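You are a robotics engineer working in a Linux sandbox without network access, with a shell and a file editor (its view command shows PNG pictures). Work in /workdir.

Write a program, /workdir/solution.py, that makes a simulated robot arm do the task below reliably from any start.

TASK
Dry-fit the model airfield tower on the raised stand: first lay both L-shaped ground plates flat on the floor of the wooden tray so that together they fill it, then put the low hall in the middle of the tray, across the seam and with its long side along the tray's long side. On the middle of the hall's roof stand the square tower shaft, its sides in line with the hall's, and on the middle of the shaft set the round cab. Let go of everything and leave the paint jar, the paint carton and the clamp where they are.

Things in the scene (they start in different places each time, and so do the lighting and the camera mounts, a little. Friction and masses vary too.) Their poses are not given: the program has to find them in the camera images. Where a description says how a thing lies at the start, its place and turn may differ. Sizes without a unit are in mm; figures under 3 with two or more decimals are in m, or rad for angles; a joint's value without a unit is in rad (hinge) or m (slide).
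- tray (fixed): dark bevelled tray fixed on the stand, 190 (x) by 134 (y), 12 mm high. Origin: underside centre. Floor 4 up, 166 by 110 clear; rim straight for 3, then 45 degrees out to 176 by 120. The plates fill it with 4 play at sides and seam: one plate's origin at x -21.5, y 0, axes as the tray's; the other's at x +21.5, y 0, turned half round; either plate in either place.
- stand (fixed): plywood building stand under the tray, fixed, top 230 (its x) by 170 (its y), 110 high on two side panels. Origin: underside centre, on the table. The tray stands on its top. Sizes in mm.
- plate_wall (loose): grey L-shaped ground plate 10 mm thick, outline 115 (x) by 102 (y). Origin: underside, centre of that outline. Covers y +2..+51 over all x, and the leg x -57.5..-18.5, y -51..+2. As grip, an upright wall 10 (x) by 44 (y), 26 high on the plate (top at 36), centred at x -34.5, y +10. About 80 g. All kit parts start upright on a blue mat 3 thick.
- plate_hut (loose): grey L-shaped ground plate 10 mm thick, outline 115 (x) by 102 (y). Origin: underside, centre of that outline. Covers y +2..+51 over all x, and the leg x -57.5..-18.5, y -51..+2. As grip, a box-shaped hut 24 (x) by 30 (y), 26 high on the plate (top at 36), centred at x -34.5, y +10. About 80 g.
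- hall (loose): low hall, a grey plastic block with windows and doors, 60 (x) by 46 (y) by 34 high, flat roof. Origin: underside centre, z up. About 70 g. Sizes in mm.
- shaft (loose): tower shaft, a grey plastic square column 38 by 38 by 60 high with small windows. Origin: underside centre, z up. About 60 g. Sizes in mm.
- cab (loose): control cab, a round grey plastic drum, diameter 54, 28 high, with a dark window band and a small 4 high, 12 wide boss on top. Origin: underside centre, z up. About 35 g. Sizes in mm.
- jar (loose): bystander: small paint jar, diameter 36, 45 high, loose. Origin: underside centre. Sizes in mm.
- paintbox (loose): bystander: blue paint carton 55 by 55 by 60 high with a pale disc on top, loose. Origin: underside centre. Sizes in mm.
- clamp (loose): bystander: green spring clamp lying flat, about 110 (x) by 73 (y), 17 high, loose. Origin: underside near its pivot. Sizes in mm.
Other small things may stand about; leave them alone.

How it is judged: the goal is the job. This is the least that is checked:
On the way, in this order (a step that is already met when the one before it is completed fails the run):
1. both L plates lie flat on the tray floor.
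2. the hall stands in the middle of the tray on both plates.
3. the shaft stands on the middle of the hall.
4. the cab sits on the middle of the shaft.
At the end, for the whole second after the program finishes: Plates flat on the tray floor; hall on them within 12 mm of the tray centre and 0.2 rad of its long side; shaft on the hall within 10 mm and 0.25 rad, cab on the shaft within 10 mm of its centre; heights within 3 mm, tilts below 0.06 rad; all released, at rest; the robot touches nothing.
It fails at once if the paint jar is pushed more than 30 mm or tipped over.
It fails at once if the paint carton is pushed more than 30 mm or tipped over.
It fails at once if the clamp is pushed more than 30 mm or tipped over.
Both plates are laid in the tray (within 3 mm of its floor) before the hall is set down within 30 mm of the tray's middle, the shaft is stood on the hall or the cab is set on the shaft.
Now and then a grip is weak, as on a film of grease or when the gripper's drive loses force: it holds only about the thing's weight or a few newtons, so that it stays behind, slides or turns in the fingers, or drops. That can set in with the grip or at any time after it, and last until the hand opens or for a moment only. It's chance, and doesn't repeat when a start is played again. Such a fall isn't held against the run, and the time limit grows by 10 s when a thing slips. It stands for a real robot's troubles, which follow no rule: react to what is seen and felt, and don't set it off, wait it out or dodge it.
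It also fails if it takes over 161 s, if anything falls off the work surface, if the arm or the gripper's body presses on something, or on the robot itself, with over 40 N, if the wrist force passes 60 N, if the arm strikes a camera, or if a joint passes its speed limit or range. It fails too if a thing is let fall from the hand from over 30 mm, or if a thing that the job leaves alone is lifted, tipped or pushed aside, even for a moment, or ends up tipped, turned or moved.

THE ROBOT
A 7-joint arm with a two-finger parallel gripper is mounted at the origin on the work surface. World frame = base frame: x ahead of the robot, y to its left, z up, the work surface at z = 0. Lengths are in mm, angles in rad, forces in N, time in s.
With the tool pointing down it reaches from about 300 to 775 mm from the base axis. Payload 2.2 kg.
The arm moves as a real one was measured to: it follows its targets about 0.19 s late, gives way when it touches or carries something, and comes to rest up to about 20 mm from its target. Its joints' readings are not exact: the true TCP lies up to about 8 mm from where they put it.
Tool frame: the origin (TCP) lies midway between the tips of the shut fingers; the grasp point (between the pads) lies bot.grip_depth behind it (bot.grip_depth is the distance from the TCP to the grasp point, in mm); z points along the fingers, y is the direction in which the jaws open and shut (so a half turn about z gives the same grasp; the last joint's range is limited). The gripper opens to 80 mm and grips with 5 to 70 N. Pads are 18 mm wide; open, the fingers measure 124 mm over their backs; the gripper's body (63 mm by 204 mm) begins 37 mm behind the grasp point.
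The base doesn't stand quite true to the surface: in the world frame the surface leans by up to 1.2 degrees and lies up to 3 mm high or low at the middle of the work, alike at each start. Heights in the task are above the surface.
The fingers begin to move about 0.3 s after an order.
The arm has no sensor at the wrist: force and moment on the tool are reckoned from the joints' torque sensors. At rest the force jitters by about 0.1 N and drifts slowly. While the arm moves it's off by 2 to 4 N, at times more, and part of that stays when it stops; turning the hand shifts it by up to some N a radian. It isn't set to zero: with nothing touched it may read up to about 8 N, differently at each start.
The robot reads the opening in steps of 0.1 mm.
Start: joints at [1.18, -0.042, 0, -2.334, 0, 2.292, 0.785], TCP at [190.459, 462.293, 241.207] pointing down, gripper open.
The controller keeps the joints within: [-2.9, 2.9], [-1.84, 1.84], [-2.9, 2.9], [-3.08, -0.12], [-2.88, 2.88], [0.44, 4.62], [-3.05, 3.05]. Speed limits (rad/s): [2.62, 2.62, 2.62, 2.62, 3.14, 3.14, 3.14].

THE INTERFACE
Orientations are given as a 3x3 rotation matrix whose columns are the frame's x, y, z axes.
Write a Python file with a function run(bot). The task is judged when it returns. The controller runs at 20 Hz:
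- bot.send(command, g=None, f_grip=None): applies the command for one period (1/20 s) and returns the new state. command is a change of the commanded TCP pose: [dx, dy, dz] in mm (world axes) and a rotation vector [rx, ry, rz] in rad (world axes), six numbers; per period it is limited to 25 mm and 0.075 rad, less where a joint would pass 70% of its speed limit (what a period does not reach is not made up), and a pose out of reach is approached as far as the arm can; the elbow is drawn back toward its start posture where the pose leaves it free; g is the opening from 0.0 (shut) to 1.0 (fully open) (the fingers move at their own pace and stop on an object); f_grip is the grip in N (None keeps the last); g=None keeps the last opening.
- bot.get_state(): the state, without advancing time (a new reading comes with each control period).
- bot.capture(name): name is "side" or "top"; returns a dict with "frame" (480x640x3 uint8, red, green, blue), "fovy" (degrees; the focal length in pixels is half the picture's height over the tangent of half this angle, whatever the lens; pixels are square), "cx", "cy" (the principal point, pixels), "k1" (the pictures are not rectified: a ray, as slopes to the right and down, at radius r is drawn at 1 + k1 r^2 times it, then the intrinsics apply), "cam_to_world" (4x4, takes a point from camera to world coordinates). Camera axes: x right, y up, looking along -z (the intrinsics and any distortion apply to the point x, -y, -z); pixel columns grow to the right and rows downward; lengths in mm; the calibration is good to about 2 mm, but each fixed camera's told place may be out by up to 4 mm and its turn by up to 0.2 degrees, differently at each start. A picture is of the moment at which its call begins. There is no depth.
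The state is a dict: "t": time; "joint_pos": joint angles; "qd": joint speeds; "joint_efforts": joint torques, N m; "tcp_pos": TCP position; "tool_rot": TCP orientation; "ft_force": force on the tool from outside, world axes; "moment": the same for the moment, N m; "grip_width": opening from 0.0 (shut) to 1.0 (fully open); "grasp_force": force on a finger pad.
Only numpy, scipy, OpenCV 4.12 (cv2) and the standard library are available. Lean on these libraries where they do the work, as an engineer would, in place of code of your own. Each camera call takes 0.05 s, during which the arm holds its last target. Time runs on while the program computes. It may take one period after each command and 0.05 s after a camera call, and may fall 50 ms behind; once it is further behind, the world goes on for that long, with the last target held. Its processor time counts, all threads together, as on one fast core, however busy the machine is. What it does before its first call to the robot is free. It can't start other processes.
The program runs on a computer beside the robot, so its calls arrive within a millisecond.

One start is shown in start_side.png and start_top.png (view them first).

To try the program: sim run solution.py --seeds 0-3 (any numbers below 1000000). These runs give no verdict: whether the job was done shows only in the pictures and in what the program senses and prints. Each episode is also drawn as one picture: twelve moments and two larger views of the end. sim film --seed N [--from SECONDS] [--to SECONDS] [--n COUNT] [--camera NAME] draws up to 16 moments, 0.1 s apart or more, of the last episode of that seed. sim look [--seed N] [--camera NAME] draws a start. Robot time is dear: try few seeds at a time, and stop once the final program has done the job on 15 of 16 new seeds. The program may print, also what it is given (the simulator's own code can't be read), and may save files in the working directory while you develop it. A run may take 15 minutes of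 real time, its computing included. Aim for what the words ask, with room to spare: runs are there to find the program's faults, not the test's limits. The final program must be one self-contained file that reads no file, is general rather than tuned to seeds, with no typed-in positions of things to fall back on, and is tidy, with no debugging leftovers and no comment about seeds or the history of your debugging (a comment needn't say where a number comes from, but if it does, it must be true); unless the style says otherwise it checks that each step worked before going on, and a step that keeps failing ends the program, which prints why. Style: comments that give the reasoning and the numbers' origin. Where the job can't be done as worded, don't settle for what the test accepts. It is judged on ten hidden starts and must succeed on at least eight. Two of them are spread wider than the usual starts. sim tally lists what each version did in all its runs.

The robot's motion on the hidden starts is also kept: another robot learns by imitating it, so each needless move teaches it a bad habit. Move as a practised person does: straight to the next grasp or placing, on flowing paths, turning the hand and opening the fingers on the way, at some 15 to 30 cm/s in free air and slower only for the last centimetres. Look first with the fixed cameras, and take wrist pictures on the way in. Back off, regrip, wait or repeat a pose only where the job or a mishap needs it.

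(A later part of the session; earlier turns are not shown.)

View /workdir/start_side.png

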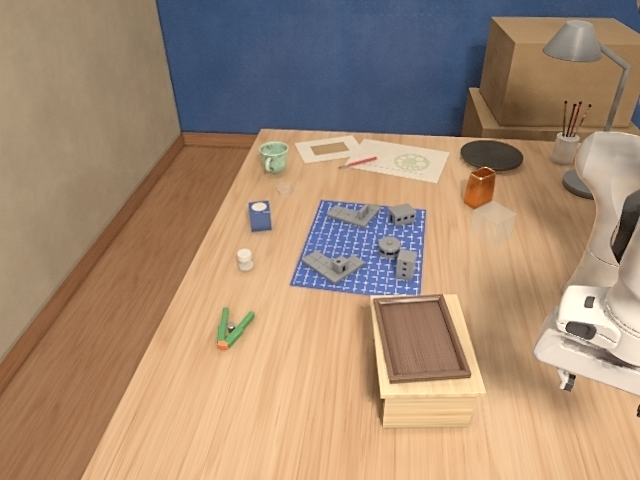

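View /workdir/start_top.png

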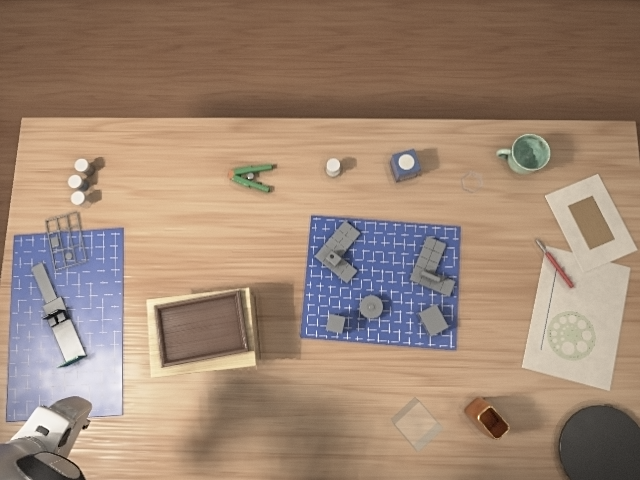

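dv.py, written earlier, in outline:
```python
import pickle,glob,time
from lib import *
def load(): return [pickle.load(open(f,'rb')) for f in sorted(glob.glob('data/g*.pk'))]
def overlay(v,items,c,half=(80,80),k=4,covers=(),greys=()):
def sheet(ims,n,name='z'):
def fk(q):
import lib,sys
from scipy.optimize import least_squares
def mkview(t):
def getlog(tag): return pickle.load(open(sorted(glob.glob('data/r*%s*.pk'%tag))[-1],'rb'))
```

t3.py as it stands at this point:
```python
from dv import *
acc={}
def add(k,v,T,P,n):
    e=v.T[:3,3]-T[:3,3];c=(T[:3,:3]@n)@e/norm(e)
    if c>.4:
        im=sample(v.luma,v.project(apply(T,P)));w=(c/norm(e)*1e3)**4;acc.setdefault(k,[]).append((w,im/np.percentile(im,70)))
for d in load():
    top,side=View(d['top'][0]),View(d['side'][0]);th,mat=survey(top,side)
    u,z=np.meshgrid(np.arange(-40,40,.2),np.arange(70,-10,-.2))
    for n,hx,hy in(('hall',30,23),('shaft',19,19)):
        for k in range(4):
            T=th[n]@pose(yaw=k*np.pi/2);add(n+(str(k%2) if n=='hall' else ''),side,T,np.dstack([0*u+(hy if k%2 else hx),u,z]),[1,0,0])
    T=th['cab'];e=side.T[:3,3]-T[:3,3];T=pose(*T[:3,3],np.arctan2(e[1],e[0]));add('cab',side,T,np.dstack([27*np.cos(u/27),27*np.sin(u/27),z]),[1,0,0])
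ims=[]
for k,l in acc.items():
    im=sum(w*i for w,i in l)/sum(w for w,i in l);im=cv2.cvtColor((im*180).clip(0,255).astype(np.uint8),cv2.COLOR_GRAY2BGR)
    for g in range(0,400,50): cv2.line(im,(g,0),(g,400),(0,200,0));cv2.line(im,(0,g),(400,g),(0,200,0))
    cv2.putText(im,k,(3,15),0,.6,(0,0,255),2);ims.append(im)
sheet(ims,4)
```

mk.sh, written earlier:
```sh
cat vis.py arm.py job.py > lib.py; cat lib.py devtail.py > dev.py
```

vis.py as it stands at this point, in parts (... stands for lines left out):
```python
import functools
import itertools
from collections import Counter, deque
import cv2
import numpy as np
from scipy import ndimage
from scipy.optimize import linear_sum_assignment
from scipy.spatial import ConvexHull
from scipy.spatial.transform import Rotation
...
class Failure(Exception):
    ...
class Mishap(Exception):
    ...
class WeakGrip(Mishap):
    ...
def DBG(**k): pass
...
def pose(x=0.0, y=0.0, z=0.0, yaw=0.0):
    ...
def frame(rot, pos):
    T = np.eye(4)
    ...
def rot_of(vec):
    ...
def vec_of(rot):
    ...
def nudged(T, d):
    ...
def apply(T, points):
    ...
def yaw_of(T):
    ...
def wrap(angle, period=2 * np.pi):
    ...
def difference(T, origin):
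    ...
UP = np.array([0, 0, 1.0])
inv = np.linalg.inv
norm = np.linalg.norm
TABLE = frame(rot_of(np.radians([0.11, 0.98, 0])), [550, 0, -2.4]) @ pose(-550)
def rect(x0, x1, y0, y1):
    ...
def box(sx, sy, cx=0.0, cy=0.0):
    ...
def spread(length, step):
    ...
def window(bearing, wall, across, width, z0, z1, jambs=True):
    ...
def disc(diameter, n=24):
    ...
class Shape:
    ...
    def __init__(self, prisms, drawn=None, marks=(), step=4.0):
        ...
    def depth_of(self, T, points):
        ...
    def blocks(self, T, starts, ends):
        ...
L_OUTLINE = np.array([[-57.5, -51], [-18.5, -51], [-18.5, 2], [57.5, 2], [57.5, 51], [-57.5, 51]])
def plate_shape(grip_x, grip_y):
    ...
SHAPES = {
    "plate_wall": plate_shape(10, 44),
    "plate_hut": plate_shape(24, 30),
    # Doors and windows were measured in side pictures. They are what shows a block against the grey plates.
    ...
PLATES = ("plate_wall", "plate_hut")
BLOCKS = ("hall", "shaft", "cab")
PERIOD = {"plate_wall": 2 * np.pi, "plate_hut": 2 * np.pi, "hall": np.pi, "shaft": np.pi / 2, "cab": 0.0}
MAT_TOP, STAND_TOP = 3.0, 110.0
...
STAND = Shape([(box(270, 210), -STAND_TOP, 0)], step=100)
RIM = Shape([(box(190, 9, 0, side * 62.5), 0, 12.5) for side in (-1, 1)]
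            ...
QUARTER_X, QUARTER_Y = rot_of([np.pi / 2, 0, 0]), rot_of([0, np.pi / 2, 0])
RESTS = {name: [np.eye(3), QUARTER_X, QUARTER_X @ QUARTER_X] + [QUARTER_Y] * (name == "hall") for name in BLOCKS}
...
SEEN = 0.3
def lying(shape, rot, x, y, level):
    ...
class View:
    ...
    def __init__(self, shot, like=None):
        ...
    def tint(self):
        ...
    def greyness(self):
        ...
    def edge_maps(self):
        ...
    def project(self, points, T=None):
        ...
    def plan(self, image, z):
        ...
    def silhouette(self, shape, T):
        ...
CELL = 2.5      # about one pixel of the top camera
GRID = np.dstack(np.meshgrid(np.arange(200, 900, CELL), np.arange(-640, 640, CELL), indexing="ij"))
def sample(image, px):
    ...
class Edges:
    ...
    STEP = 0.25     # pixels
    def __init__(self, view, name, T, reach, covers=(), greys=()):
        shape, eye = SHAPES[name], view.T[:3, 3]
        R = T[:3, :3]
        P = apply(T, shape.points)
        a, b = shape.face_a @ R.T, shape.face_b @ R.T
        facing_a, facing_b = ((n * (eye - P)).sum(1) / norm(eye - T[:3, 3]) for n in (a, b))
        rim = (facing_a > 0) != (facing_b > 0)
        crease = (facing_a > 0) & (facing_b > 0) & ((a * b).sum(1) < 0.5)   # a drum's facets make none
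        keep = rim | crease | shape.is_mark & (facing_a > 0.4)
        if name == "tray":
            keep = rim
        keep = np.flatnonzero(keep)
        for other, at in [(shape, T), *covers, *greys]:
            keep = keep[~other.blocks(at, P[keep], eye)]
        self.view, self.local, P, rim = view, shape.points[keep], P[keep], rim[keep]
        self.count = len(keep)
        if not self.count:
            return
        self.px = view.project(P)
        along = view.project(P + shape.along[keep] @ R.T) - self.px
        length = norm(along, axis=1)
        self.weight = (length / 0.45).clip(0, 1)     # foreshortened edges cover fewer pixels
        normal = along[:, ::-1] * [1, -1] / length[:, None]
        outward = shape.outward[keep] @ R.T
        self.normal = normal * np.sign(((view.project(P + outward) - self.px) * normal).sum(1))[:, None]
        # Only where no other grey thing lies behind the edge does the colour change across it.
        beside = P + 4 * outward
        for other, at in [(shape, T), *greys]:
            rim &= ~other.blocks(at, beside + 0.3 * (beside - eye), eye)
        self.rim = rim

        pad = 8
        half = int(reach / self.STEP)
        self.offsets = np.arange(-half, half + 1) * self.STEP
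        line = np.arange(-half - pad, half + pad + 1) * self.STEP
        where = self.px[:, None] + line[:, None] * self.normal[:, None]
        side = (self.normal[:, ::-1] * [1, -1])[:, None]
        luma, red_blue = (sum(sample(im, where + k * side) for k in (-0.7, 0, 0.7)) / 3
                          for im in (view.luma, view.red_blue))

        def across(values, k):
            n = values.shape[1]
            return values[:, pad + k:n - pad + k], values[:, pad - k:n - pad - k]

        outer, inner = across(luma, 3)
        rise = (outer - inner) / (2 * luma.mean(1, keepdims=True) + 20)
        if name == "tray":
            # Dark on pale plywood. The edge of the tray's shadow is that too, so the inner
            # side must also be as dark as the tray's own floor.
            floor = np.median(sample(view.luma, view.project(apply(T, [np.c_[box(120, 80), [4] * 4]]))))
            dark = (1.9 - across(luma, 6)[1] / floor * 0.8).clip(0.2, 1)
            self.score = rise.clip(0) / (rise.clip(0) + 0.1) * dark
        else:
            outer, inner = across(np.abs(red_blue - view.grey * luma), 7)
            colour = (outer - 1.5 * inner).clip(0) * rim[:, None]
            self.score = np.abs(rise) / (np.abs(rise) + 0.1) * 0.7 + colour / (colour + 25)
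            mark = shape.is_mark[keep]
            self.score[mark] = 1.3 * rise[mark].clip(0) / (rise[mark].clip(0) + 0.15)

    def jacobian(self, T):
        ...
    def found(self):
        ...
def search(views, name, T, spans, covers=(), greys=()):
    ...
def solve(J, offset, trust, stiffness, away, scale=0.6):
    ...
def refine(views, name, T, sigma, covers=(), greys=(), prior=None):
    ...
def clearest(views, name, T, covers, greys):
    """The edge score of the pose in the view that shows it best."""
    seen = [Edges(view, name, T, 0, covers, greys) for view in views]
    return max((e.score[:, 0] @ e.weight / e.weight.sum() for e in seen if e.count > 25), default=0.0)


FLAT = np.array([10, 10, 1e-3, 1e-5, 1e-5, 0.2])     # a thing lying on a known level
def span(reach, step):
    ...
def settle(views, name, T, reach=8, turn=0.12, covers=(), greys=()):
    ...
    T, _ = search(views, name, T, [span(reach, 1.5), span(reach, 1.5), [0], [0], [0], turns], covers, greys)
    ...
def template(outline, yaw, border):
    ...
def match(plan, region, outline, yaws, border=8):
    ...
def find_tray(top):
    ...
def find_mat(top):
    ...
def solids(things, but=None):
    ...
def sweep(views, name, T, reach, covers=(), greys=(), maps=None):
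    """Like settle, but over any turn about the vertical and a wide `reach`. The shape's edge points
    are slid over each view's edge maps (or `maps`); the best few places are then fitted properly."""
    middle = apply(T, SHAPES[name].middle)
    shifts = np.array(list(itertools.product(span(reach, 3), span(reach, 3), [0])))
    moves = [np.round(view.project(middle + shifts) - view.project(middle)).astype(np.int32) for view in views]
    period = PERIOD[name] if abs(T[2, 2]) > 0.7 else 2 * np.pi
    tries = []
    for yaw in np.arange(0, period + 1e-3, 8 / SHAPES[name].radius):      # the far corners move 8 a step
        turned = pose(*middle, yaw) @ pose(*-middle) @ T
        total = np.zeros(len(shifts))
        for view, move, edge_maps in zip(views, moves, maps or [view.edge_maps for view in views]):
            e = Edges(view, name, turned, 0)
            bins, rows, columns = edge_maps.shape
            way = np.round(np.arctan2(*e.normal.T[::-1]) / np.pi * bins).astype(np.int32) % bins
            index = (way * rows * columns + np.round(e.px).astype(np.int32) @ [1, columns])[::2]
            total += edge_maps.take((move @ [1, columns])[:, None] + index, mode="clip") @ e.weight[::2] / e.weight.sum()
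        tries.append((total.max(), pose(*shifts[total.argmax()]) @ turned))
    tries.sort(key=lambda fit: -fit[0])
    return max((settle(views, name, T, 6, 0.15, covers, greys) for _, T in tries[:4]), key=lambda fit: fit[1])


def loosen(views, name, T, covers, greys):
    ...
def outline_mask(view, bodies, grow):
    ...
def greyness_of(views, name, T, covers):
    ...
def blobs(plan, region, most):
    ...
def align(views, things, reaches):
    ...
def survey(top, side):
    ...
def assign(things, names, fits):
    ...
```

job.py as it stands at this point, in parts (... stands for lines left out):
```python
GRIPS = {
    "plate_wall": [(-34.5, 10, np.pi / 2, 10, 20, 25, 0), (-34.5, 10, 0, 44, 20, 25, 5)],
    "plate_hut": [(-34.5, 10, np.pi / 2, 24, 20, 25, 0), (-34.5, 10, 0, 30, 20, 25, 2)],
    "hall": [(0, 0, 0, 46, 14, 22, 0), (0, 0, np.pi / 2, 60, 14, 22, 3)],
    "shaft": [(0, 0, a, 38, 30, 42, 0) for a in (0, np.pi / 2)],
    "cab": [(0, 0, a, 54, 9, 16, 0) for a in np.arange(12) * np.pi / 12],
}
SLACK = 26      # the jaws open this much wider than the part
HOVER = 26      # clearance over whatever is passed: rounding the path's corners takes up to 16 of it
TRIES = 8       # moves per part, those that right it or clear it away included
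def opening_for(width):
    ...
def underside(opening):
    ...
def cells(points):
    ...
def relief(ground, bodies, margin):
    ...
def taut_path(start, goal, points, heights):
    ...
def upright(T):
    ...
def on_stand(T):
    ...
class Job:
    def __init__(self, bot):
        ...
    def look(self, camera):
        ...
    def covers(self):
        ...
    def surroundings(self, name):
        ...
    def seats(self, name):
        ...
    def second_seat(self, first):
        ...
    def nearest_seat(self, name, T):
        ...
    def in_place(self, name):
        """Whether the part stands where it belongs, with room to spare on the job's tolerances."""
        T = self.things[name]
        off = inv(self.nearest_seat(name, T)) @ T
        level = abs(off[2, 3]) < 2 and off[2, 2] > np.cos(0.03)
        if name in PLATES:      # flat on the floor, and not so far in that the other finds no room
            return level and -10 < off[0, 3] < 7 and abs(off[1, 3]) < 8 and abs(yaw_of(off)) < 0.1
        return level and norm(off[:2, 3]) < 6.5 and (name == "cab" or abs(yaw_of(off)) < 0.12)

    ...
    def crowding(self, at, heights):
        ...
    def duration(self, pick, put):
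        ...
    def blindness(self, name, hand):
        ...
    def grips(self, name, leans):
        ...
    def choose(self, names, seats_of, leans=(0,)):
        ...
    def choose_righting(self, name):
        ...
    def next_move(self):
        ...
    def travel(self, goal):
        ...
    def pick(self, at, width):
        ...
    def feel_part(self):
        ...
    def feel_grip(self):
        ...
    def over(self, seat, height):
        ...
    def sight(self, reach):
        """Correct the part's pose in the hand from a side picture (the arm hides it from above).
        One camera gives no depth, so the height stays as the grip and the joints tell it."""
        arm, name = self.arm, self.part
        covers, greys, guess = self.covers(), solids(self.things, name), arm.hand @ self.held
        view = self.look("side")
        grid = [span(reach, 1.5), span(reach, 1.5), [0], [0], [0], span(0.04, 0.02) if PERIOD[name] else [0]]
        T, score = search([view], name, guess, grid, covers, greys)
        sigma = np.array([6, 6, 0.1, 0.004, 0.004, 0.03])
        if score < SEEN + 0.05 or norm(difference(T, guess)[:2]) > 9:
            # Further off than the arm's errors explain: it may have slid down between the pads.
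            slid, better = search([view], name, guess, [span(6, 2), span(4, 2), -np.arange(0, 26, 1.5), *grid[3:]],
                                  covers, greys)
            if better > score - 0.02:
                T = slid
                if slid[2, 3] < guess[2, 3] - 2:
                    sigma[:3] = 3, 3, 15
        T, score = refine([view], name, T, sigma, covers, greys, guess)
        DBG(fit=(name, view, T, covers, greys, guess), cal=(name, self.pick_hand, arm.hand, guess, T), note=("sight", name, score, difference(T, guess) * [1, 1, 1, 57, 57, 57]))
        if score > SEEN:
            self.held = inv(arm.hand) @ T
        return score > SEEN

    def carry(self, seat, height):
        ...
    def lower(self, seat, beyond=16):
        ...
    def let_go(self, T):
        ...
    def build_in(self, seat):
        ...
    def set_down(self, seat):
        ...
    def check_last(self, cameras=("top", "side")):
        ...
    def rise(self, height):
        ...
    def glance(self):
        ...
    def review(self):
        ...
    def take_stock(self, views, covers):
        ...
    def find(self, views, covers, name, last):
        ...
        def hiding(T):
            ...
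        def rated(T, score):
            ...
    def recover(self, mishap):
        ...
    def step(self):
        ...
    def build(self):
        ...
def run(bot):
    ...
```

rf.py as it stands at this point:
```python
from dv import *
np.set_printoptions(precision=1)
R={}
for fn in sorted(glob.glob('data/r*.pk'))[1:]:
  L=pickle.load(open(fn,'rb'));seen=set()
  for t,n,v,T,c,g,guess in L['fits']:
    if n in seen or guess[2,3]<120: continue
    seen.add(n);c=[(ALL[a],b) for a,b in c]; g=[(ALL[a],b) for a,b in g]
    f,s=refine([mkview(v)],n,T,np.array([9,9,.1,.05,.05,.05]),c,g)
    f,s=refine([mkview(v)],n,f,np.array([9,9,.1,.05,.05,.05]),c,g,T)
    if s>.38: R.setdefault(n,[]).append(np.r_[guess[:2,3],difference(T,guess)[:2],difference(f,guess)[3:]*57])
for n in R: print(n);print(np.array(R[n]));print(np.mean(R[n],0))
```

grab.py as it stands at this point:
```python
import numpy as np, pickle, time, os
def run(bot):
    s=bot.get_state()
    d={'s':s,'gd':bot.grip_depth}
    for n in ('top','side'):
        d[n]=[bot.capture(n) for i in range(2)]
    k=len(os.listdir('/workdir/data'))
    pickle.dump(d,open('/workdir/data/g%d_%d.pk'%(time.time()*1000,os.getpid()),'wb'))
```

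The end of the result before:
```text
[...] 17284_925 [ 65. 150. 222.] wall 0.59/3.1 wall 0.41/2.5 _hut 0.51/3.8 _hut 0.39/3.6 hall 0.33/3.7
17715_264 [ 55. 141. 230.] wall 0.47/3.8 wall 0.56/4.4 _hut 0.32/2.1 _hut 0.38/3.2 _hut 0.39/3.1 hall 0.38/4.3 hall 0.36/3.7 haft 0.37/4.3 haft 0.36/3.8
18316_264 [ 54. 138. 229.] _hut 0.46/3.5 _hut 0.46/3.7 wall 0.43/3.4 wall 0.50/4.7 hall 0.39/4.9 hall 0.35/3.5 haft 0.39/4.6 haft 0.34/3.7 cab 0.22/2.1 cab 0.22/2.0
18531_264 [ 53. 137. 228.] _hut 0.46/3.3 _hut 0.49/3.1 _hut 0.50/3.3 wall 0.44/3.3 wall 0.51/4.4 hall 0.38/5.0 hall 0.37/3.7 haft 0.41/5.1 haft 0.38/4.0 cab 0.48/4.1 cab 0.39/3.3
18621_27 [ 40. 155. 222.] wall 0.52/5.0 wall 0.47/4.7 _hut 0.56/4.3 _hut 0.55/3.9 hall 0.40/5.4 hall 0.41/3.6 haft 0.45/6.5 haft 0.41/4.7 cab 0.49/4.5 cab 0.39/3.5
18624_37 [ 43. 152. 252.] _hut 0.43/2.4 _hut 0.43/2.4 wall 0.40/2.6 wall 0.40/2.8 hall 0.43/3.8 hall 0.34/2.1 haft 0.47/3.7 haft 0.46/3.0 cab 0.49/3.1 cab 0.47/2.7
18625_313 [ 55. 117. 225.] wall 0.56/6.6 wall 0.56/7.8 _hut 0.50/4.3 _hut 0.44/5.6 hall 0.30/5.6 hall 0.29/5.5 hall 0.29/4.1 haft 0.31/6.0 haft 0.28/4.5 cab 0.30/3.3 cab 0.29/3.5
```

```bash
cd /workdir && python3 - <<'E'
def sub(f,a,b):
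    s=open(f).read(); assert s.count(a)==1,(f,a,s.count(a)); open(f,'w').write(s.replace(a,b))
sub('vis.py','''    """The edge score of the pose in the view that shows it best."""
    seen = [Edges(view, name, T, 0, covers, greys) for view in views]
    return max((e.score[:, 0] @ e.weight / e.weight.sum() for e in seen if e.count > 25), default=0.0)
''','''    """The edge score of the pose in the view that shows it best. In flat light all edges are
    faint, so the score is scaled up where the picture is quiet 2 to 6 pixels beside them."""
    best = 0.0
    for e in (Edges(view, name, T, 6, covers, greys) for view in views):
        if e.count > 25:
            profile = e.weight @ e.score / e.weight.sum()
            beside = profile[abs(e.offsets) > 2].mean()
            best = max(best, profile[len(profile) // 2] * max(1, 0.125 / (beside + 0.02)))
    return best
''')
s=open('job.py').read()
i=s.index('        T, score = search([view], name, guess, grid'); j=s.index('        DBG(fit=(name, view, T, covers, greys, guess)')
s=s[:i]+'''        sigma = np.array([6, 6, 0.1, 0.004, 0.004, 0.03])
        start, level_score = search([view], name, guess, grid, covers, greys)
        T, _ = refine([view], name, start, sigma, covers, greys, guess)
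        if clearest([view], name, T, covers, greys) < SEEN + 0.03 or norm(difference(T, guess)[:2]) > 9:
            # Further off than the arm's errors explain: it may have slid down between the pads.
            start, score = search([view], name, guess, [span(6, 2), span(4, 2), -np.arange(3, 26, 1.5), *grid[3:]],
                                  covers, greys)
            if score > level_score - 0.02:
                sigma[:3] = 3, 3, 15
                T, _ = refine([view], name, start, sigma, covers, greys, guess)
        score = clearest([view], name, T, covers, greys)
'''+s[j:]
open('job.py','w').write(s)
sub('job.py','''        return level and norm(off[:2, 3]) < 6.5 and (name == "cab" or abs(yaw_of(off)) < 0.12)''',
'''        near = norm(off[:2, 3]) < (8.5 if name == "hall" else 7)     # 12 and 10 are allowed
        return level and near and (name == "cab" or abs(yaw_of(off)) < 0.12)''')
E
sh mk.sh; cat > s3.py <<'E'
from dv import *
np.set_printoptions(precision=1)
class A: pass
for f in sorted(glob.glob('data/r*.pk'))[5:]:
    L=pickle.load(open(f,'rb')); 
    if 'notes' not in L: continue
    ts=[(t,n[1]) for t,n in L['notes'] if n[0]=='sight']; out=[]; last=-9
    for t,n,v,T,c,g,guess in L['fits']:
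        if (t,n) in ts:
            v=mkview(v); c=[(ALL[a],b) for a,b in c]; g=[(ALL[a],b) for a,b in g]
            J=Job.__new__(Job); J.arm=A(); J.arm.hand=np.eye(4); J.held=guess; J.part=n; J.covers=lambda:c; J.look=lambda x:v; J.things={}; lib.solids=lambda *a:g; J.pick_hand=0
            lib.DBG=lambda note,**k: out.append('%s %.2f%s'%(n[-4:],note[2],note[3][:3]))
            J.sight(12 if t-last>3 else 6); last=t
    print(f[6:-3],*out)
E
python3 s3.py
```

```text
16913_43 wall 0.60[ 4.9 -5.2  0. ] wall 0.53[ 1.4 -4.4  0. ] _hut 0.50[ 2.7 -4.8  0. ] _hut 0.47[-1.7 -0.2  0. ] hall 0.51[ 0.4 -0.2  0. ] hall 0.47[-0.7  2.  -0. ] haft 0.50[-0.9 -2.4  0. ] haft 0.51[ 0.1 -2.2  0. ] cab 0.54[-0.9  1.9 -0. ] cab 0.45[-0.1 -1.9  0. ]
16916_324 wall 0.54[-2.1 -1.   0. ] wall 0.57[ 0.5 -1.7  0. ] _hut 0.41[-1.6 -0.7  0. ] _hut 0.46[-0.1 -1.1  0. ] hall 0.45[-0.7  1.8 -0. ] hall 0.50[ 0.5 -1.6  0. ] haft 0.46[-0.3  2.8 -0. ] haft 0.47[ 0.4 -1.1 -0. ] cab 0.50[-1.1  0.3 -0. ] cab 0.46[ 0.5 -1.1  0. ]
16991_925
17284_925 wall 0.59[ 1.5 -2.9  0. ] wall 0.41[-0.4  0.9  0. ] _hut 0.51[ 4.7 -1.9  0. ] _hut 0.39[-0.6  1.  -0. ] hall 0.38[  5.7   1.1 -14.7]
17715_264 wall 0.47[ 1.8 -7.5  0. ] wall 0.56[ 0.1 -0.2  0. ] _hut 0.31[-6.3 -5.5  0. ] _hut 0.38[ 4.  -1.3  0. ] _hut 0.39[ 0.2  0.5 -0. ] hall 0.43[-0.3 -1.1  0. ] hall 0.39[ 0.4  0.5 -0. ] haft 0.44[-0.4 -0.1 -0. ] haft 0.39[ 0.8 -0.4  0. ]
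18316_264 _hut 0.46[-1.  -5.9  0. ] _hut 0.46[-0.5  1.   0. ] wall 0.43[ 1.8 -7.8  0. ] wall 0.50[0.3 0.6 0. ] hall 0.49[-0.4  0.4  0. ] hall 0.36[ 0.1 -0.7  0. ] haft 0.44[-1.3  8.  -0. ] haft 0.38[ 0.4 -0.7  0. ] cab 0.22[-1.6 -0.  -6.4] cab 0.22[  2.5   1.  -26.4]
18531_264 _hut 0.46[-0.9 -5.2  0. ] _hut 0.49[-0.7  0.2 -0. ] _hut 0.50[ 0.  -2.6  0. ] wall 0.44[ 1.6 -7.6  0. ] wall 0.51[0.3 0.1 0. ] hall 0.49[-0.5 -1.5  0. ] hall 0.39[-0.3 -0.2 -0. ] haft 0.51[-0.4 -0.4 -0. ] haft 0.41[ 0.2 -0.5  0. ] cab 0.48[-1.3  0.6 -0. ] cab 0.39[-0.  -0.4  0. ]
18621_27 wall 0.52[ 1.  -8.7  0. ] wall 0.49[ 0.5 -0.4  0. ] _hut 0.56[-3.7 -6.9  0. ] _hut 0.55[-0.   1.9 -0. ] hall 0.53[-1.6 -5.9  0. ] hall 0.41[ 0.9 -1.7  0. ] haft 0.63[-0.7 -6.1  0. ] haft 0.48[ 0.2  0.5 -0. ] cab 0.49[-0.6 -4.5  0. ] cab 0.39[-0.6  0.8 -0. ]
18624_37 _hut 0.43[ 3.2  0.9 -0. ] _hut 0.43[-0.8  0.9 -0. ] wall 0.40[ 4.1 -0.3 -0. ] wall 0.40[-0.6  3.7 -0. ] hall 0.43[ 3.9 -2.7  0. ] hall 0.35[-0.8 -2.8  0. ] haft 0.47[ 3.2  5.5 -0. ] haft 0.46[ 0.4  0.8 -0. ] cab 0.49[ 4.2  4.7 -0. ] cab 0.47[ 0.7 -0.9  0. ]
18625_313 wall 0.67[ 1.9 -0.2  0. ] wall 0.77[-0.   0.1  0. ] _hut 0.50[-1.8 -1.4  0. ] _hut 0.56[0.6 0.2 0. ] hall 0.50[-0.8  0.3 -0. ] hall 0.49[-0.7  0.2 -0. ] hall 0.40[-0.4 -0.4  0. ] haft 0.54[-0.4 -0.6  0. ] haft 0.42[ 0.6 -1.3  0. ] cab 0.34[-0.3  2.9 -0. ] cab 0.36[ 0.4 -2.2  0. ]
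```

```bash
cd /workdir && mkdir -p old && mv data/g*.pk old/ && sed -i 's/for i in range(2)\]/for i in range(1)]/' grab.py && sim run grab.py --seeds 12-39 | tail -2; cat > t2.py <<'E'
from dv import *
np.set_printoptions(precision=1)
ims=[];i2=[]
for k,d in enumerate(load()):
    class B:
        grip_depth=8.8
        def capture(s,n): return d[n][0]
        def get_state(s): return d['s']
    S=[]; lib.DBG=lambda scores=None,**k: S.append(scores) if scores else None
    try: J=Job(B())
    except Failure as e: print(k,'FAIL',e,S); continue
    th=dict(J.things); out=[]
    v=J.first['top']; it=list(th.items()); c=(np.mean([T[:3,3] for n,T in it[1:]],0)*.6+th['tray'][:3,3]*.4)
    ims.append(overlay(v,it,c,(200,110),1.0 if 0 else 1)) if 0 else ims.append(cv2.resize(overlay(v,it,c,(190,100),2),None,fx=.66,fy=.66,interpolation=cv2.INTER_AREA))
    for i in range(5):
        c=[]; lib.DBG=lambda choice=None,**k: c.append(choice[0]) if choice else None
        (n,at,w,seat),b=J.next_move()
        put=within_range(seat@inv(J.things[n])@hand_pose(at))
        out.append('%s%d%s %.0f'%(n[-4:],w,'' if b else 'HOME',c[0]))
        J.things[n]=seat;J.built.append(n);J.arm.recent.append(put)
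    print(k,np.array(S[0])*10,th['tray'][:2,3],'%.0f'%np.degrees(yaw_of(th['tray'])),'rmax %.0f'%max(norm(T[:2,3]) for T in th.values()),*out)
sheet(ims,4)
E
python3 t2.py
```

View /workdir/pics/z.png

```text
  peaks (forces smoothed over 0.04 s; joint_speed as a share of its limit): {'wrist_N': 0.04, 'joint_speed': 0.0}
28 run
0 [6.3 6.2 6.9 6.4 6.1] [ 572.8 -198.5] 65 rmax 695 _hut24 5 wall10 6 hall46 5 haft38 5 cab54 4
1 [6.4 6.7 7.6 7.2 6.3] [ 650.3 -284.5] 70 rmax 710 _hut24 6 wall10 5 hall46 5 haft38 4 cab54 5
2 [6.4 7.  7.1 4.4 6.3] [ 619.  -160.8] 100 rmax 665 _hut24 5 wall10 5 hall46 6 haft38 4 cab54 3
3 [6.3 6.  6.9 6.4 5.9] [536.6 314.3] 84 rmax 717 wall10 6 _hut24 6 hall46 5 haft38 2 cab54 4
4 [6.5 6.7 7.4 7.  6.4] [ 460.  -269.6] 100 rmax 597 _hut24 5 wall10 5 hall46 3 haft38 3 cab54 4
5 [6.8 6.7 7.6 7.1 6.7] [ 577.5 -183.3] 98 rmax 639 _hut24 5 wall10 7 hall46 4 haft38 3 cab54 3
6 [6.1 6.  6.4 7.4 6.1] [563.7 272.1] 90 rmax 673 _hut24 6 wall10 7 hall46 6 haft38 4 cab54 3
7 [6.4 6.3 6.7 6.5 6.2] [ 639.8 -249.3] 91 rmax 687 wall10 5 _hut30 5 hall46 4 haft38 5 cab54 3
8 [6.1 6.  6.2 6.6 6.3] [652.6 251. ] 80 rmax 699 _hut24 5 wall10 6 hall60 7 haft38 3 cab54 4
9 [6.5 6.4 7.4 6.9 6.2] [ 628.4 -180.4] 107 rmax 654 wall10 6 _hut24 5 hall46 3 haft38 3 cab54 4
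10 [6.4 6.4 5.9 6.7 5.8] [ 465.5 -284.2] 103 rmax 697 _hut24 5 wall44 10 hall46 4 haft38 5 cab54 3
11 [6.4 5.9 6.8 7.  5.8] [661.7 239.7] 74 rmax 704 wall10 6 _hut24 6 hall46 5 haft38 4 cab54 5
12 [6.1 6.4 7.4 7.3 6.5] [ 495.1 -247.1] 79 rmax 661 wall10 5 _hut30 7 hall46 5 haft38 2 cab54 3
13 [6.3 6.2 7.1 6.6 5.8] [443.4 261. ] 100 rmax 658 _hut24 6 wall10 6 hall46 3 haft38 4 cab54 3
14 [6.  6.4 5.9 6.8 5.7] [567.8 280.9] 82 rmax 673 wall10 8 _hut30 7 hall46 4 haft38 4 cab54 4
15 [6.3 6.6 7.  6.9 6.3] [ 524.8 -154.5] 82 rmax 612 _hut24 5 wall10 4 hall46 3 haft38 5 cab54 2
16 [6.  6.8 7.3 5.6 5.4] [620.1 237.9] 112 rmax 694 _hut24 6 wall10 6 hall46 4 haft38 4 cab54 2
17 [5.5 5.9 5.8 5.2 5.5] [420.6  66.8] 91 rmax 661 wall10 6 _hut24 7 hall46 5 haft38 2 cab54 3
18 [6.8 6.8 7.4 7.  6.4] [ 581.8 -127.7] 79 rmax 669 wall10 5 _hut24 4 hall46 3 haft38 3 cab54 3
19 [6.1 6.1 6.9 6.4 6.3] [498.5 217.8] 79 rmax 695 _hut30 7 wall10 6 hall46 6 haft38 3 cab54 4
20 [6.3 6.4 7.3 6.4 6. ] [ 482.6 -130.1] 98 rmax 680 _hut24 5 wall10 4 hall46 8 haft38 3 cab54 2
21 [6.4 6.5 6.6 6.8 5.9] [ 594.6 -218. ] 87 rmax 640 wall10 6 _hut24 5 hall46 5 haft38 4 cab54 3
22 [6.8 6.5 7.1 6.8 6.1] [ 434.9 -247.4] 112 rmax 685 wall10 5 _hut30 8 hall46 5 haft38 4 cab54 3
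23 [5.6 5.8 5.8 6.2 5.7] [502.2 177.6] 109 rmax 691 _hut24 6 wall10 6 hall46 4 haft38 2 cab54 3
24 [6.  5.5 6.8 6.2 4.8] [666.  239.7] 107 rmax 708 _hut24 6 wall10 7 hall46 7 haft38 5 cab54 4
25 [6.6 6.4 6.7 6.8 6.3] [ 566.8 -271. ] 70 rmax 647 _hut24 5 wall10 5 hall46 6 haft38 3 cab54 3
26 [6.  6.3 7.2 6.9 6.1] [490.  264.9] 92 rmax 719 wall10 6 _hut24 4 hall46 3 haft38 4 cab54 3
27 [5.8 6.4 6.7 7.1 6. ] [ 613.2 -132.1] 76 rmax 668 wall10 5 _hut24 4 hall60 9 haft38 4 cab54 3
```

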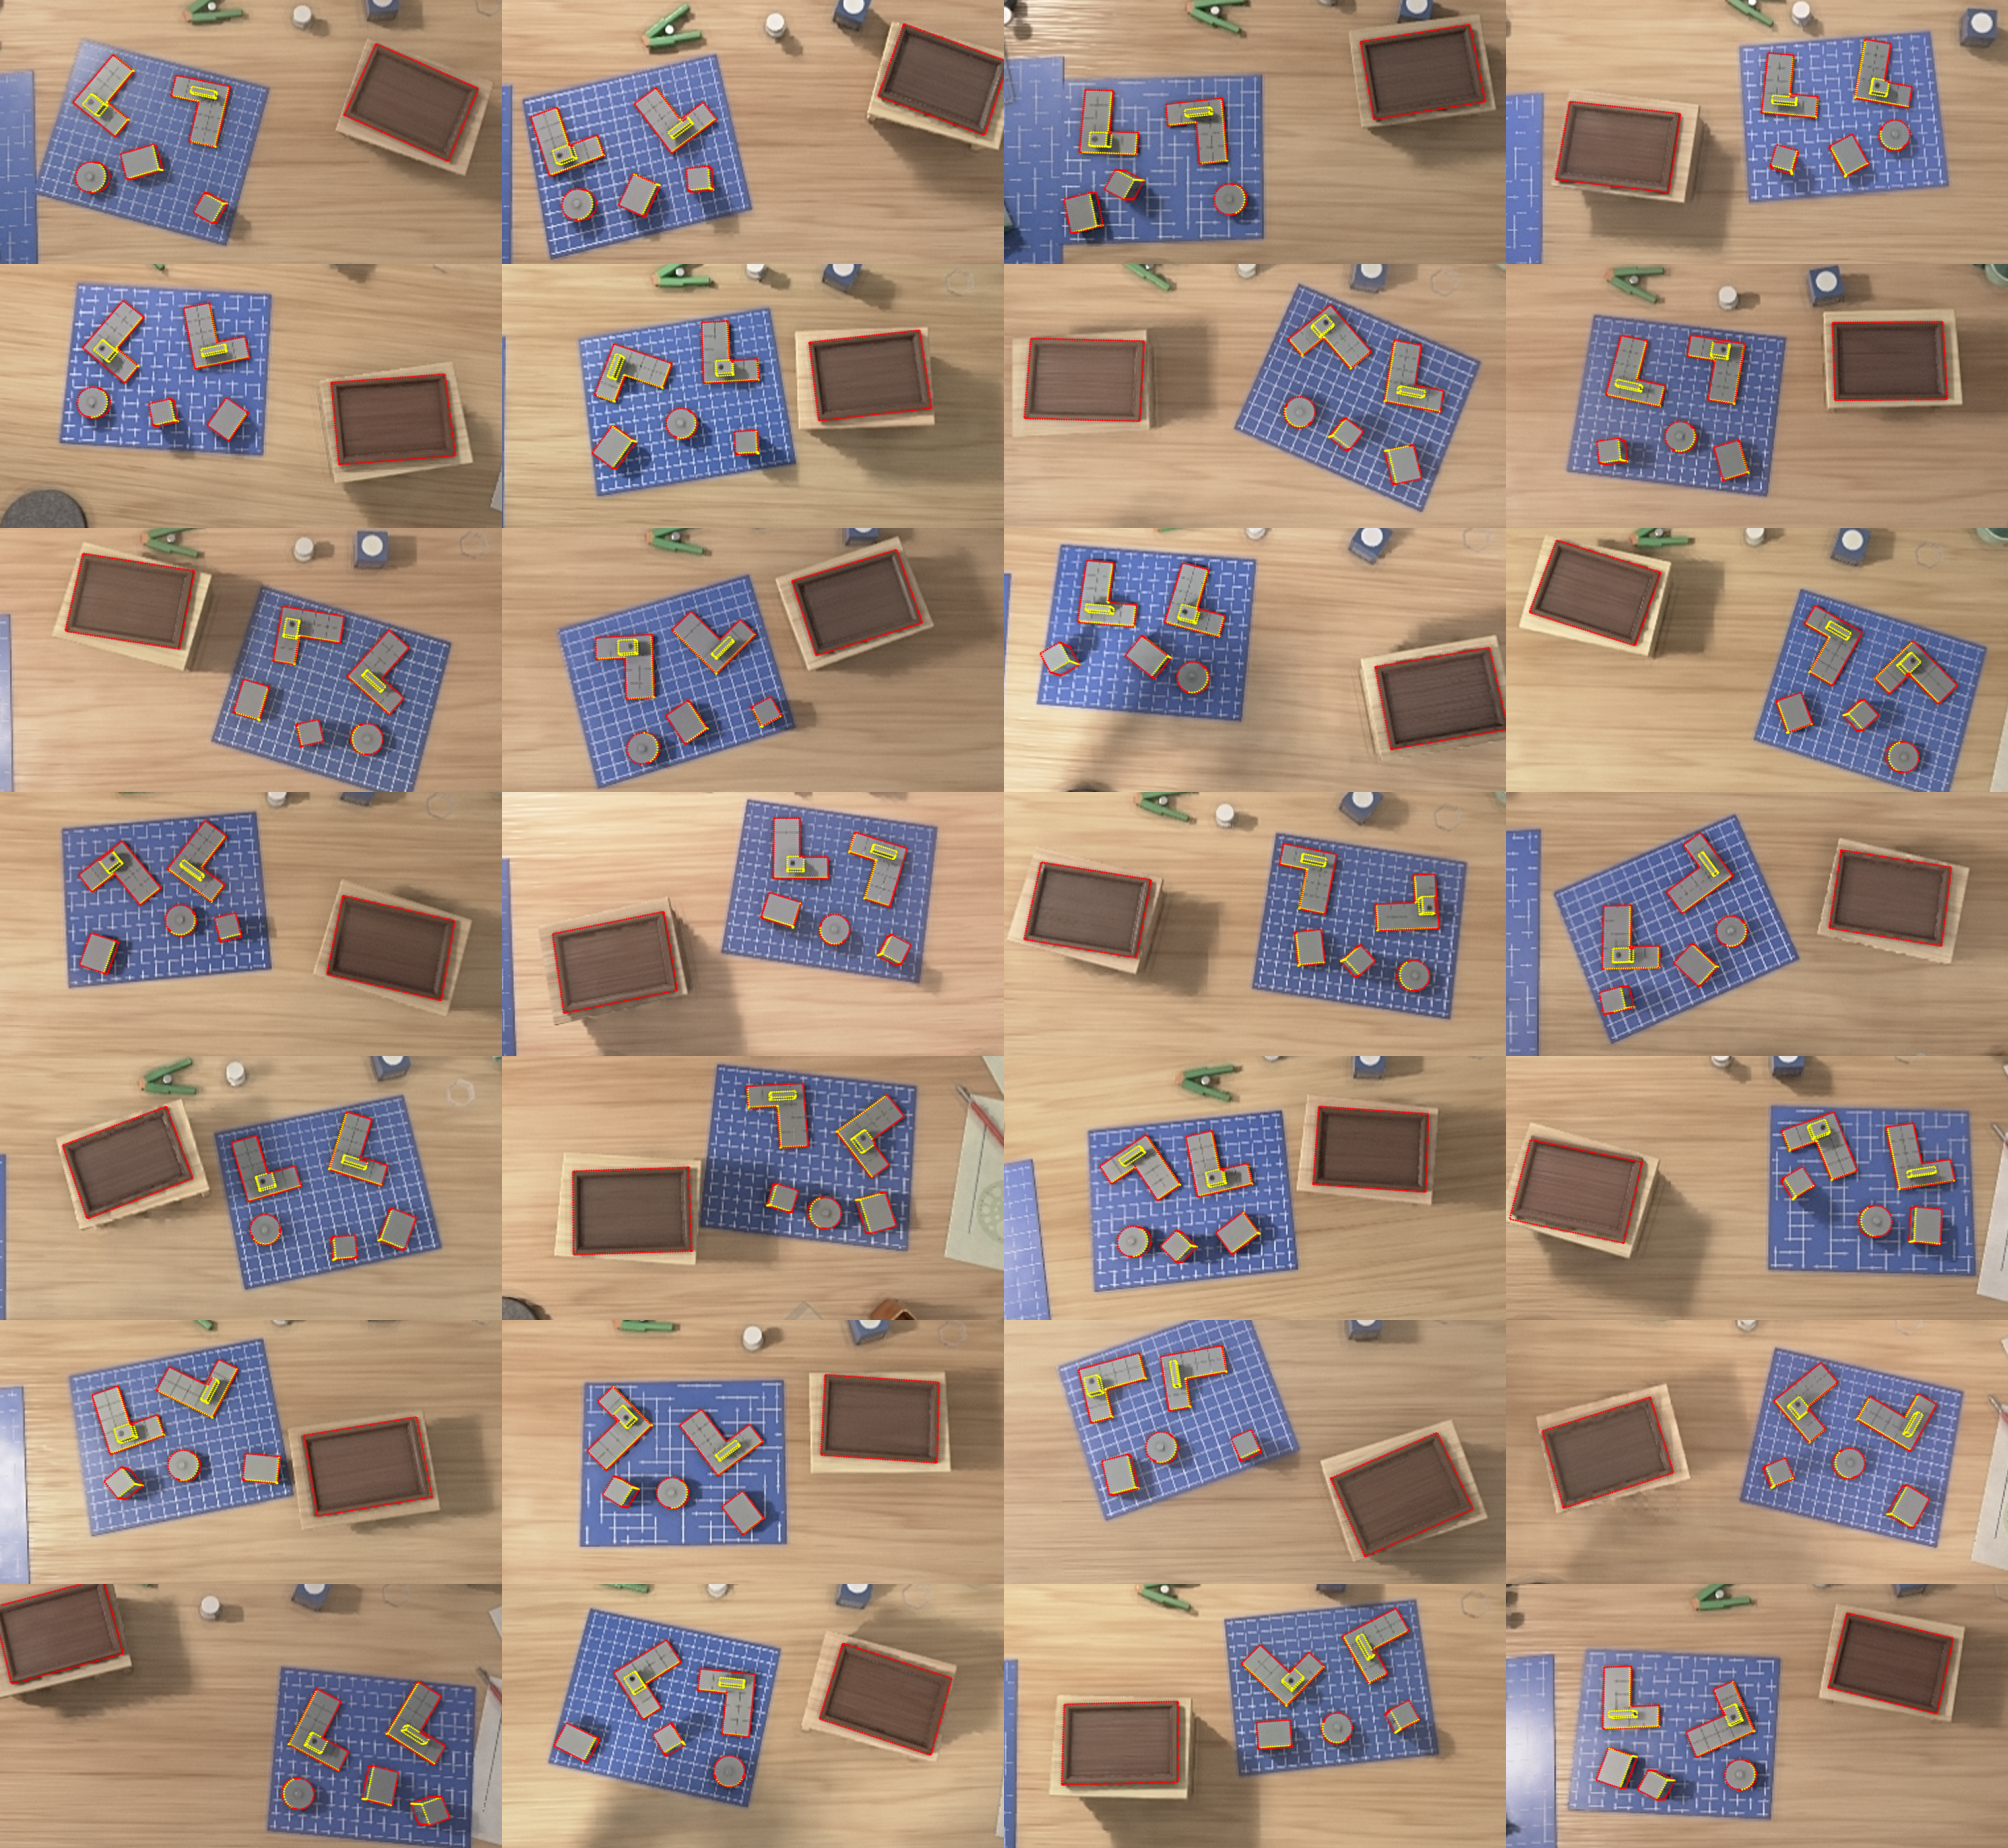

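```bash
cd /workdir && cat > t3.py <<'E'
from dv import *
D=load(); ims=[]
for k in (2,24,20):
    vs=[View(D[k][n][0]) for n in ('top','side')]; th,_=survey(*vs)
    for v in vs: ims.append(overlay(v,list(th.items()),th['shaft' if k==2 else 'cab' if k==24 else 'hall'][:3,3],(55,45),5))
sheet(ims,2)
E
python3 t3.py; for s in 21 22 23 28 29 30 31 32 33; do sim look --seed $s --camera top; done; ls -t pics | head -12
```

View /workdir/pics/z.png

```text
picture: /workdir/pics/look_2.png
picture: /workdir/pics/look_3.png
picture: /workdir/pics/look_4.png
picture: /workdir/pics/look_5.png
picture: /workdir/pics/look_6.png
picture: /workdir/pics/look_7.png
picture: /workdir/pics/look_8.png
picture: /workdir/pics/look_9.png
picture: /workdir/pics/look_10.png
look_10.png
look_9.png
look_8.png
look_7.png
look_6.png
look_5.png
look_4.png
look_3.png
look_2.png
z.png
film_29_11.png
film_29_10.png
```

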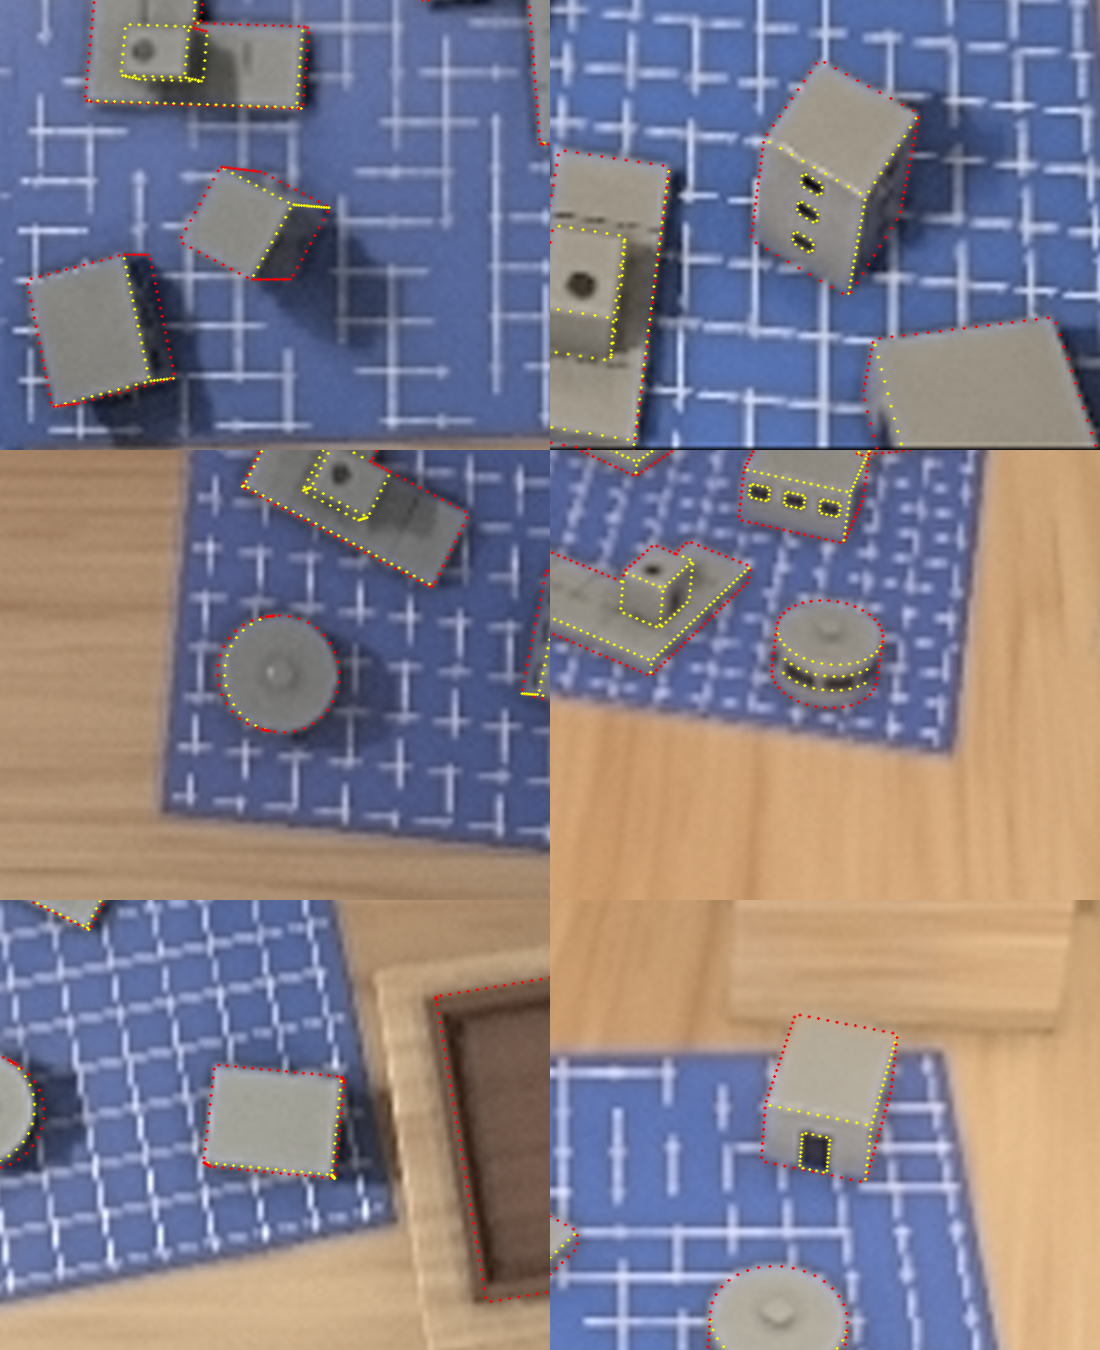

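```bash
cd /workdir && python3 - <<'E'
def sub(f,a,b):
    s=open(f).read(); assert s.count(a)==1,(f,a,s.count(a)); open(f,'w').write(s.replace(a,b))
sub('vis.py','''        keep = np.flatnonzero(keep)
''','''        size = np.array(view.luma.shape[::-1])
        keep = np.flatnonzero(keep & (abs(view.project(P) - size / 2) < size / 2 - 3).all(1))
''')
E
sh mk.sh; cat > t4.py <<'E'
from dv import *
D=load()
for i,s in enumerate([21,22,23,28,29,30,31,32,33]):
    im=cv2.resize(cv2.imread('pics/look_%d.png'%(i+2)),(640,480))[...,::-1].astype(float)
    e=[np.abs(d['top'][0]['frame']-im).mean() for d in D]; print(s,np.argmin(e),'%.1f'%min(e))
for k,d in enumerate(D):
    vs=[View(d[n][0]) for n in ('top','side')]; th,_=survey(*vs)
    p=vs[1].project(apply(th['tray'],np.r_[SHAPES['tray'].hull,[[0,0,150]]])); print(k,th['tray'][:2,3].round(),p.min(0).round(),p.max(0).round(),vs[1].T[:3,3].round())
E
python3 t4.py
```

```text
21 8 0.0
22 10 0.0
23 11 0.0
28 16 0.0
29 17 0.0
30 19 0.0
31 18 0.0
32 20 0.0
33 21 0.0
0 [ 573. -199.] [305. 148.] [390. 229.] [460. 881. 813.]
1 [ 650. -284.] [287. 118.] [366. 193.] [456. 891. 814.]
Traceback (most recent call last):
  File "/workdir/t4.py", line 7, in <module>
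    vs=[View(d[n][0]) for n in ('top','side')]; th,_=survey(*vs)
                                                     ~~~~~~^^^^^
  File "/workdir/lib.py", line 565, in survey
    fits = [[sweep(views, name, pose(*spot, MAT_TOP), 15, covers, solids(things)) for name in BLOCKS]
             ~~~~~^^^^^^^^^^^^^^^^^^^^^^^^^^^^^^^^^^^^^^^^^^^^^^^^^^^^^^^^^^^^^^^
  File "/workdir/lib.py", line 470, in sweep
    way = np.round(np.arctan2(*e.normal.T[::-1]) / np.pi * bins).astype(np.int32) % bins
                               ^^^^^^^^
AttributeError: 'Edges' object has no attribute 'normal'
```

```bash
cd /workdir && python3 - <<'E'
def sub(f,a,b):
    s=open(f).read(); assert s.count(a)==1,(f,a,s.count(a)); open(f,'w').write(s.replace(a,b))
sub('vis.py','''            e = Edges(view, name, turned, 0)
''','''            e = Edges(view, name, turned, 0)
            if e.count < 25:
                continue
''')
E
sh mk.sh; python3 t4.py | tail -28; cp old/g*.pk data/; python3 t2.py | cut -c1-60; rm data/g1799214[56][0-9]*_{911,912,1278,1283,1287,1284,1889,1892,1898,1895,2500,2497}.pk; ls data/g* | wc -l
```

```text
0 [ 573. -199.] [305. 148.] [390. 229.] [460. 881. 813.]
1 [ 650. -284.] [287. 118.] [366. 193.] [456. 891. 814.]
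2 [ 619. -161.] [298. 156.] [357. 234.] [463. 871. 801.]
3 [537. 314.] [280. 296.] [384. 414.] [467. 884. 812.]
4 [ 460. -270.] [351. 125.] [417. 201.] [488. 863. 786.]
5 [ 577. -183.] [319. 146.] [376. 222.] [461. 883. 818.]
6 [564. 272.] [271. 271.] [366. 386.] [467. 866. 783.]
7 [ 640. -249.] [285. 131.] [347. 207.] [469. 875. 808.]
8 [653. 251.] [219. 267.] [326. 378.] [467. 889. 804.]
9 [ 628. -180.] [286. 137.] [352. 217.] [460. 864. 794.]
10 [ 466. -284.] [359. 130.] [424. 204.] [470. 875. 803.]
11 [662. 240.] [203. 247.] [316. 358.] [457. 870. 814.]
12 [ 495. -247.] [342. 126.] [412. 204.] [482. 885. 793.]
13 [443. 261.] [355. 278.] [445. 385.] [476. 871. 817.]
14 [568. 281.] [266. 282.] [370. 395.] [456. 888. 811.]
15 [ 525. -155.] [327. 144.] [401. 228.] [454. 871. 787.]
16 [620. 238.] [243. 252.] [330. 359.] [450. 874. 806.]
17 [421.  67.] [371. 208.] [444. 305.] [477. 866. 793.]
18 [ 582. -128.] [296. 161.] [375. 245.] [461. 871. 822.]
19 [498. 218.] [318. 252.] [416. 364.] [487. 887. 785.]
20 [ 483. -130.] [345. 162.] [408. 243.] [471. 867. 792.]
21 [ 595. -218.] [298. 127.] [365. 206.] [460. 865. 803.]
22 [ 435. -247.] [368. 144.] [444. 222.] [476. 871. 803.]
23 [502. 178.] [308. 237.] [404. 344.] [488. 871. 787.]
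24 [666. 240.] [227. 261.] [305. 366.] [466. 869. 823.]
25 [ 567. -271.] [302. 131.] [381. 208.] [468. 875. 799.]
26 [490. 265.] [317. 270.] [398. 377.] [478. 876. 823.]
27 [ 613. -132.] [284. 152.] [366. 236.] [467. 864. 810.]
0 [5.7 6.1 7.1 5.9 6.5] [634.1 170.3] 103 rmax 679 _hut24 8 
1 [6.1 6.5 6.7 6.6 5.8] [ 646.3 -280.3] 84 rmax 704 _hut24 6
2 [5.9 5.8 7.  7.1 5.3] [481.  247.2] 71 rmax 659 wall10 7 _
3 [6.3 6.3 6.3 7.3 6.7] [ 629.4 -287.1] 76 rmax 692 wall10 5
4 [6.2 6.4 7.4 6.8 6.6] [ 540.6 -250.8] 71 rmax 709 wall10 5
5 [6.  6.1 6.9 6.6 5.4] [659.8 180.1] 76 rmax 684 wall10 6 _
6 [6.2 5.7 6.3 6.3 6.1] [596.4 292.8] 78 rmax 664 wall10 6 _
7 [6.5 6.4 7.4 7.2 6.6] [ 587.7 -280.3] 100 rmax 677 wall10 
8 [6.1 6.2 6.9 6.2 5.9] [ 436.3 -282. ] 101 rmax 687 _hut24 
9 [5.6 5.8 5.5 6.5 5.7] [552.  190.3] 81 rmax 671 _hut30 7 w
10 [5.8 6.1 6.6 6.9 5.2] [423.9 150.3] 77 rmax 664 wall10 6 
11 [5.2 5.6 6.5 6.3 4.7] [615.3 282.6] 104 rmax 677 wall10 5
12 [6.3 6.2 6.9 6.4 6.1] [ 572.8 -198.5] 65 rmax 695 _hut24 
13 [6.4 6.7 7.6 7.2 6.3] [ 650.3 -284.5] 70 rmax 710 _hut24 
14 [6.5 7.  7.1 6.6 6.3] [ 619.  -160.8] 100 rmax 665 _hut24
15 [6.3 6.  6.9 6.4 5.9] [536.6 314.3] 84 rmax 717 wall10 6 
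16 [6.5 6.7 7.4 7.  6.4] [ 460.  -269.6] 100 rmax 597 _hut24
17 [6.8 6.7 7.6 7.1 6.7] [ 577.5 -183.3] 98 rmax 639 _hut24 
18 [6.1 6.  6.4 7.4 6.1] [563.7 272.1] 90 rmax 673 _hut24 6 
19 [6.4 6.3 6.7 6.5 6.2] [ 639.8 -249.3] 91 rmax 687 wall10 
20 [6.1 6.  6.2 6.6 6.3] [652.6 251. ] 80 rmax 699 _hut24 5 
21 [6.5 6.4 7.4 6.9 6.2] [ 628.4 -180.4] 107 rmax 654 wall10
22 [6.4 6.4 5.9 6.7 5.8] [ 465.5 -284.2] 103 rmax 697 _hut24
23 [6.4 5.9 6.8 7.  5.8] [661.7 239.7] 74 rmax 704 wall10 6 
24 [6.1 6.4 7.4 7.3 6.5] [ 495.1 -247.1] 79 rmax 661 wall10 
25 [6.3 6.2 7.1 6.6 5.8] [443.4 261. ] 100 rmax 658 _hut24 6
26 [6.  6.4 5.9 6.8 5.7] [567.8 280.9] 82 rmax 673 wall10 8 
27 [6.3 6.6 7.  6.9 6.3] [ 524.8 -154.5] 82 rmax 612 _hut24 
28 [6.  6.8 7.3 5.6 5.4] [620.1 237.9] 112 rmax 694 _hut24 6
29 [5.5 5.9 5.8 5.2 5.5] [420.6  66.8] 91 rmax 661 wall10 6 
30 [6.8 6.8 7.4 7.  6.4] [ 581.8 -127.7] 79 rmax 669 wall10 
31 [6.1 6.1 6.9 6.4 6.3] [498.5 217.8] 79 rmax 695 _hut30 7 
32 [6.3 6.4 7.3 6.4 6. ] [ 482.6 -130.1] 98 rmax 680 _hut24 
33 [6.4 6.5 6.6 6.8 5.9] [ 594.6 -218. ] 87 rmax 640 wall10 
34 [6.8 6.5 7.1 6.8 6.1] [ 434.9 -247.4] 112 rmax 685 wall10
35 [5.6 5.8 5.8 6.2 5.7] [502.2 177.6] 109 rmax 691 _hut24 6
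36 [6.  5.5 6.8 6.2 4.8] [666.  239.7] 107 rmax 708 _hut24 6
37 [6.6 6.4 6.7 6.8 6.3] [ 566.8 -271. ] 70 rmax 647 _hut24 
38 [6.  6.3 7.2 6.9 6.1] [490.  264.9] 92 rmax 719 wall10 6 
39 [5.8 6.4 6.7 7.1 6. ] [ 613.2 -132.1] 76 rmax 668 wall10 
28
```

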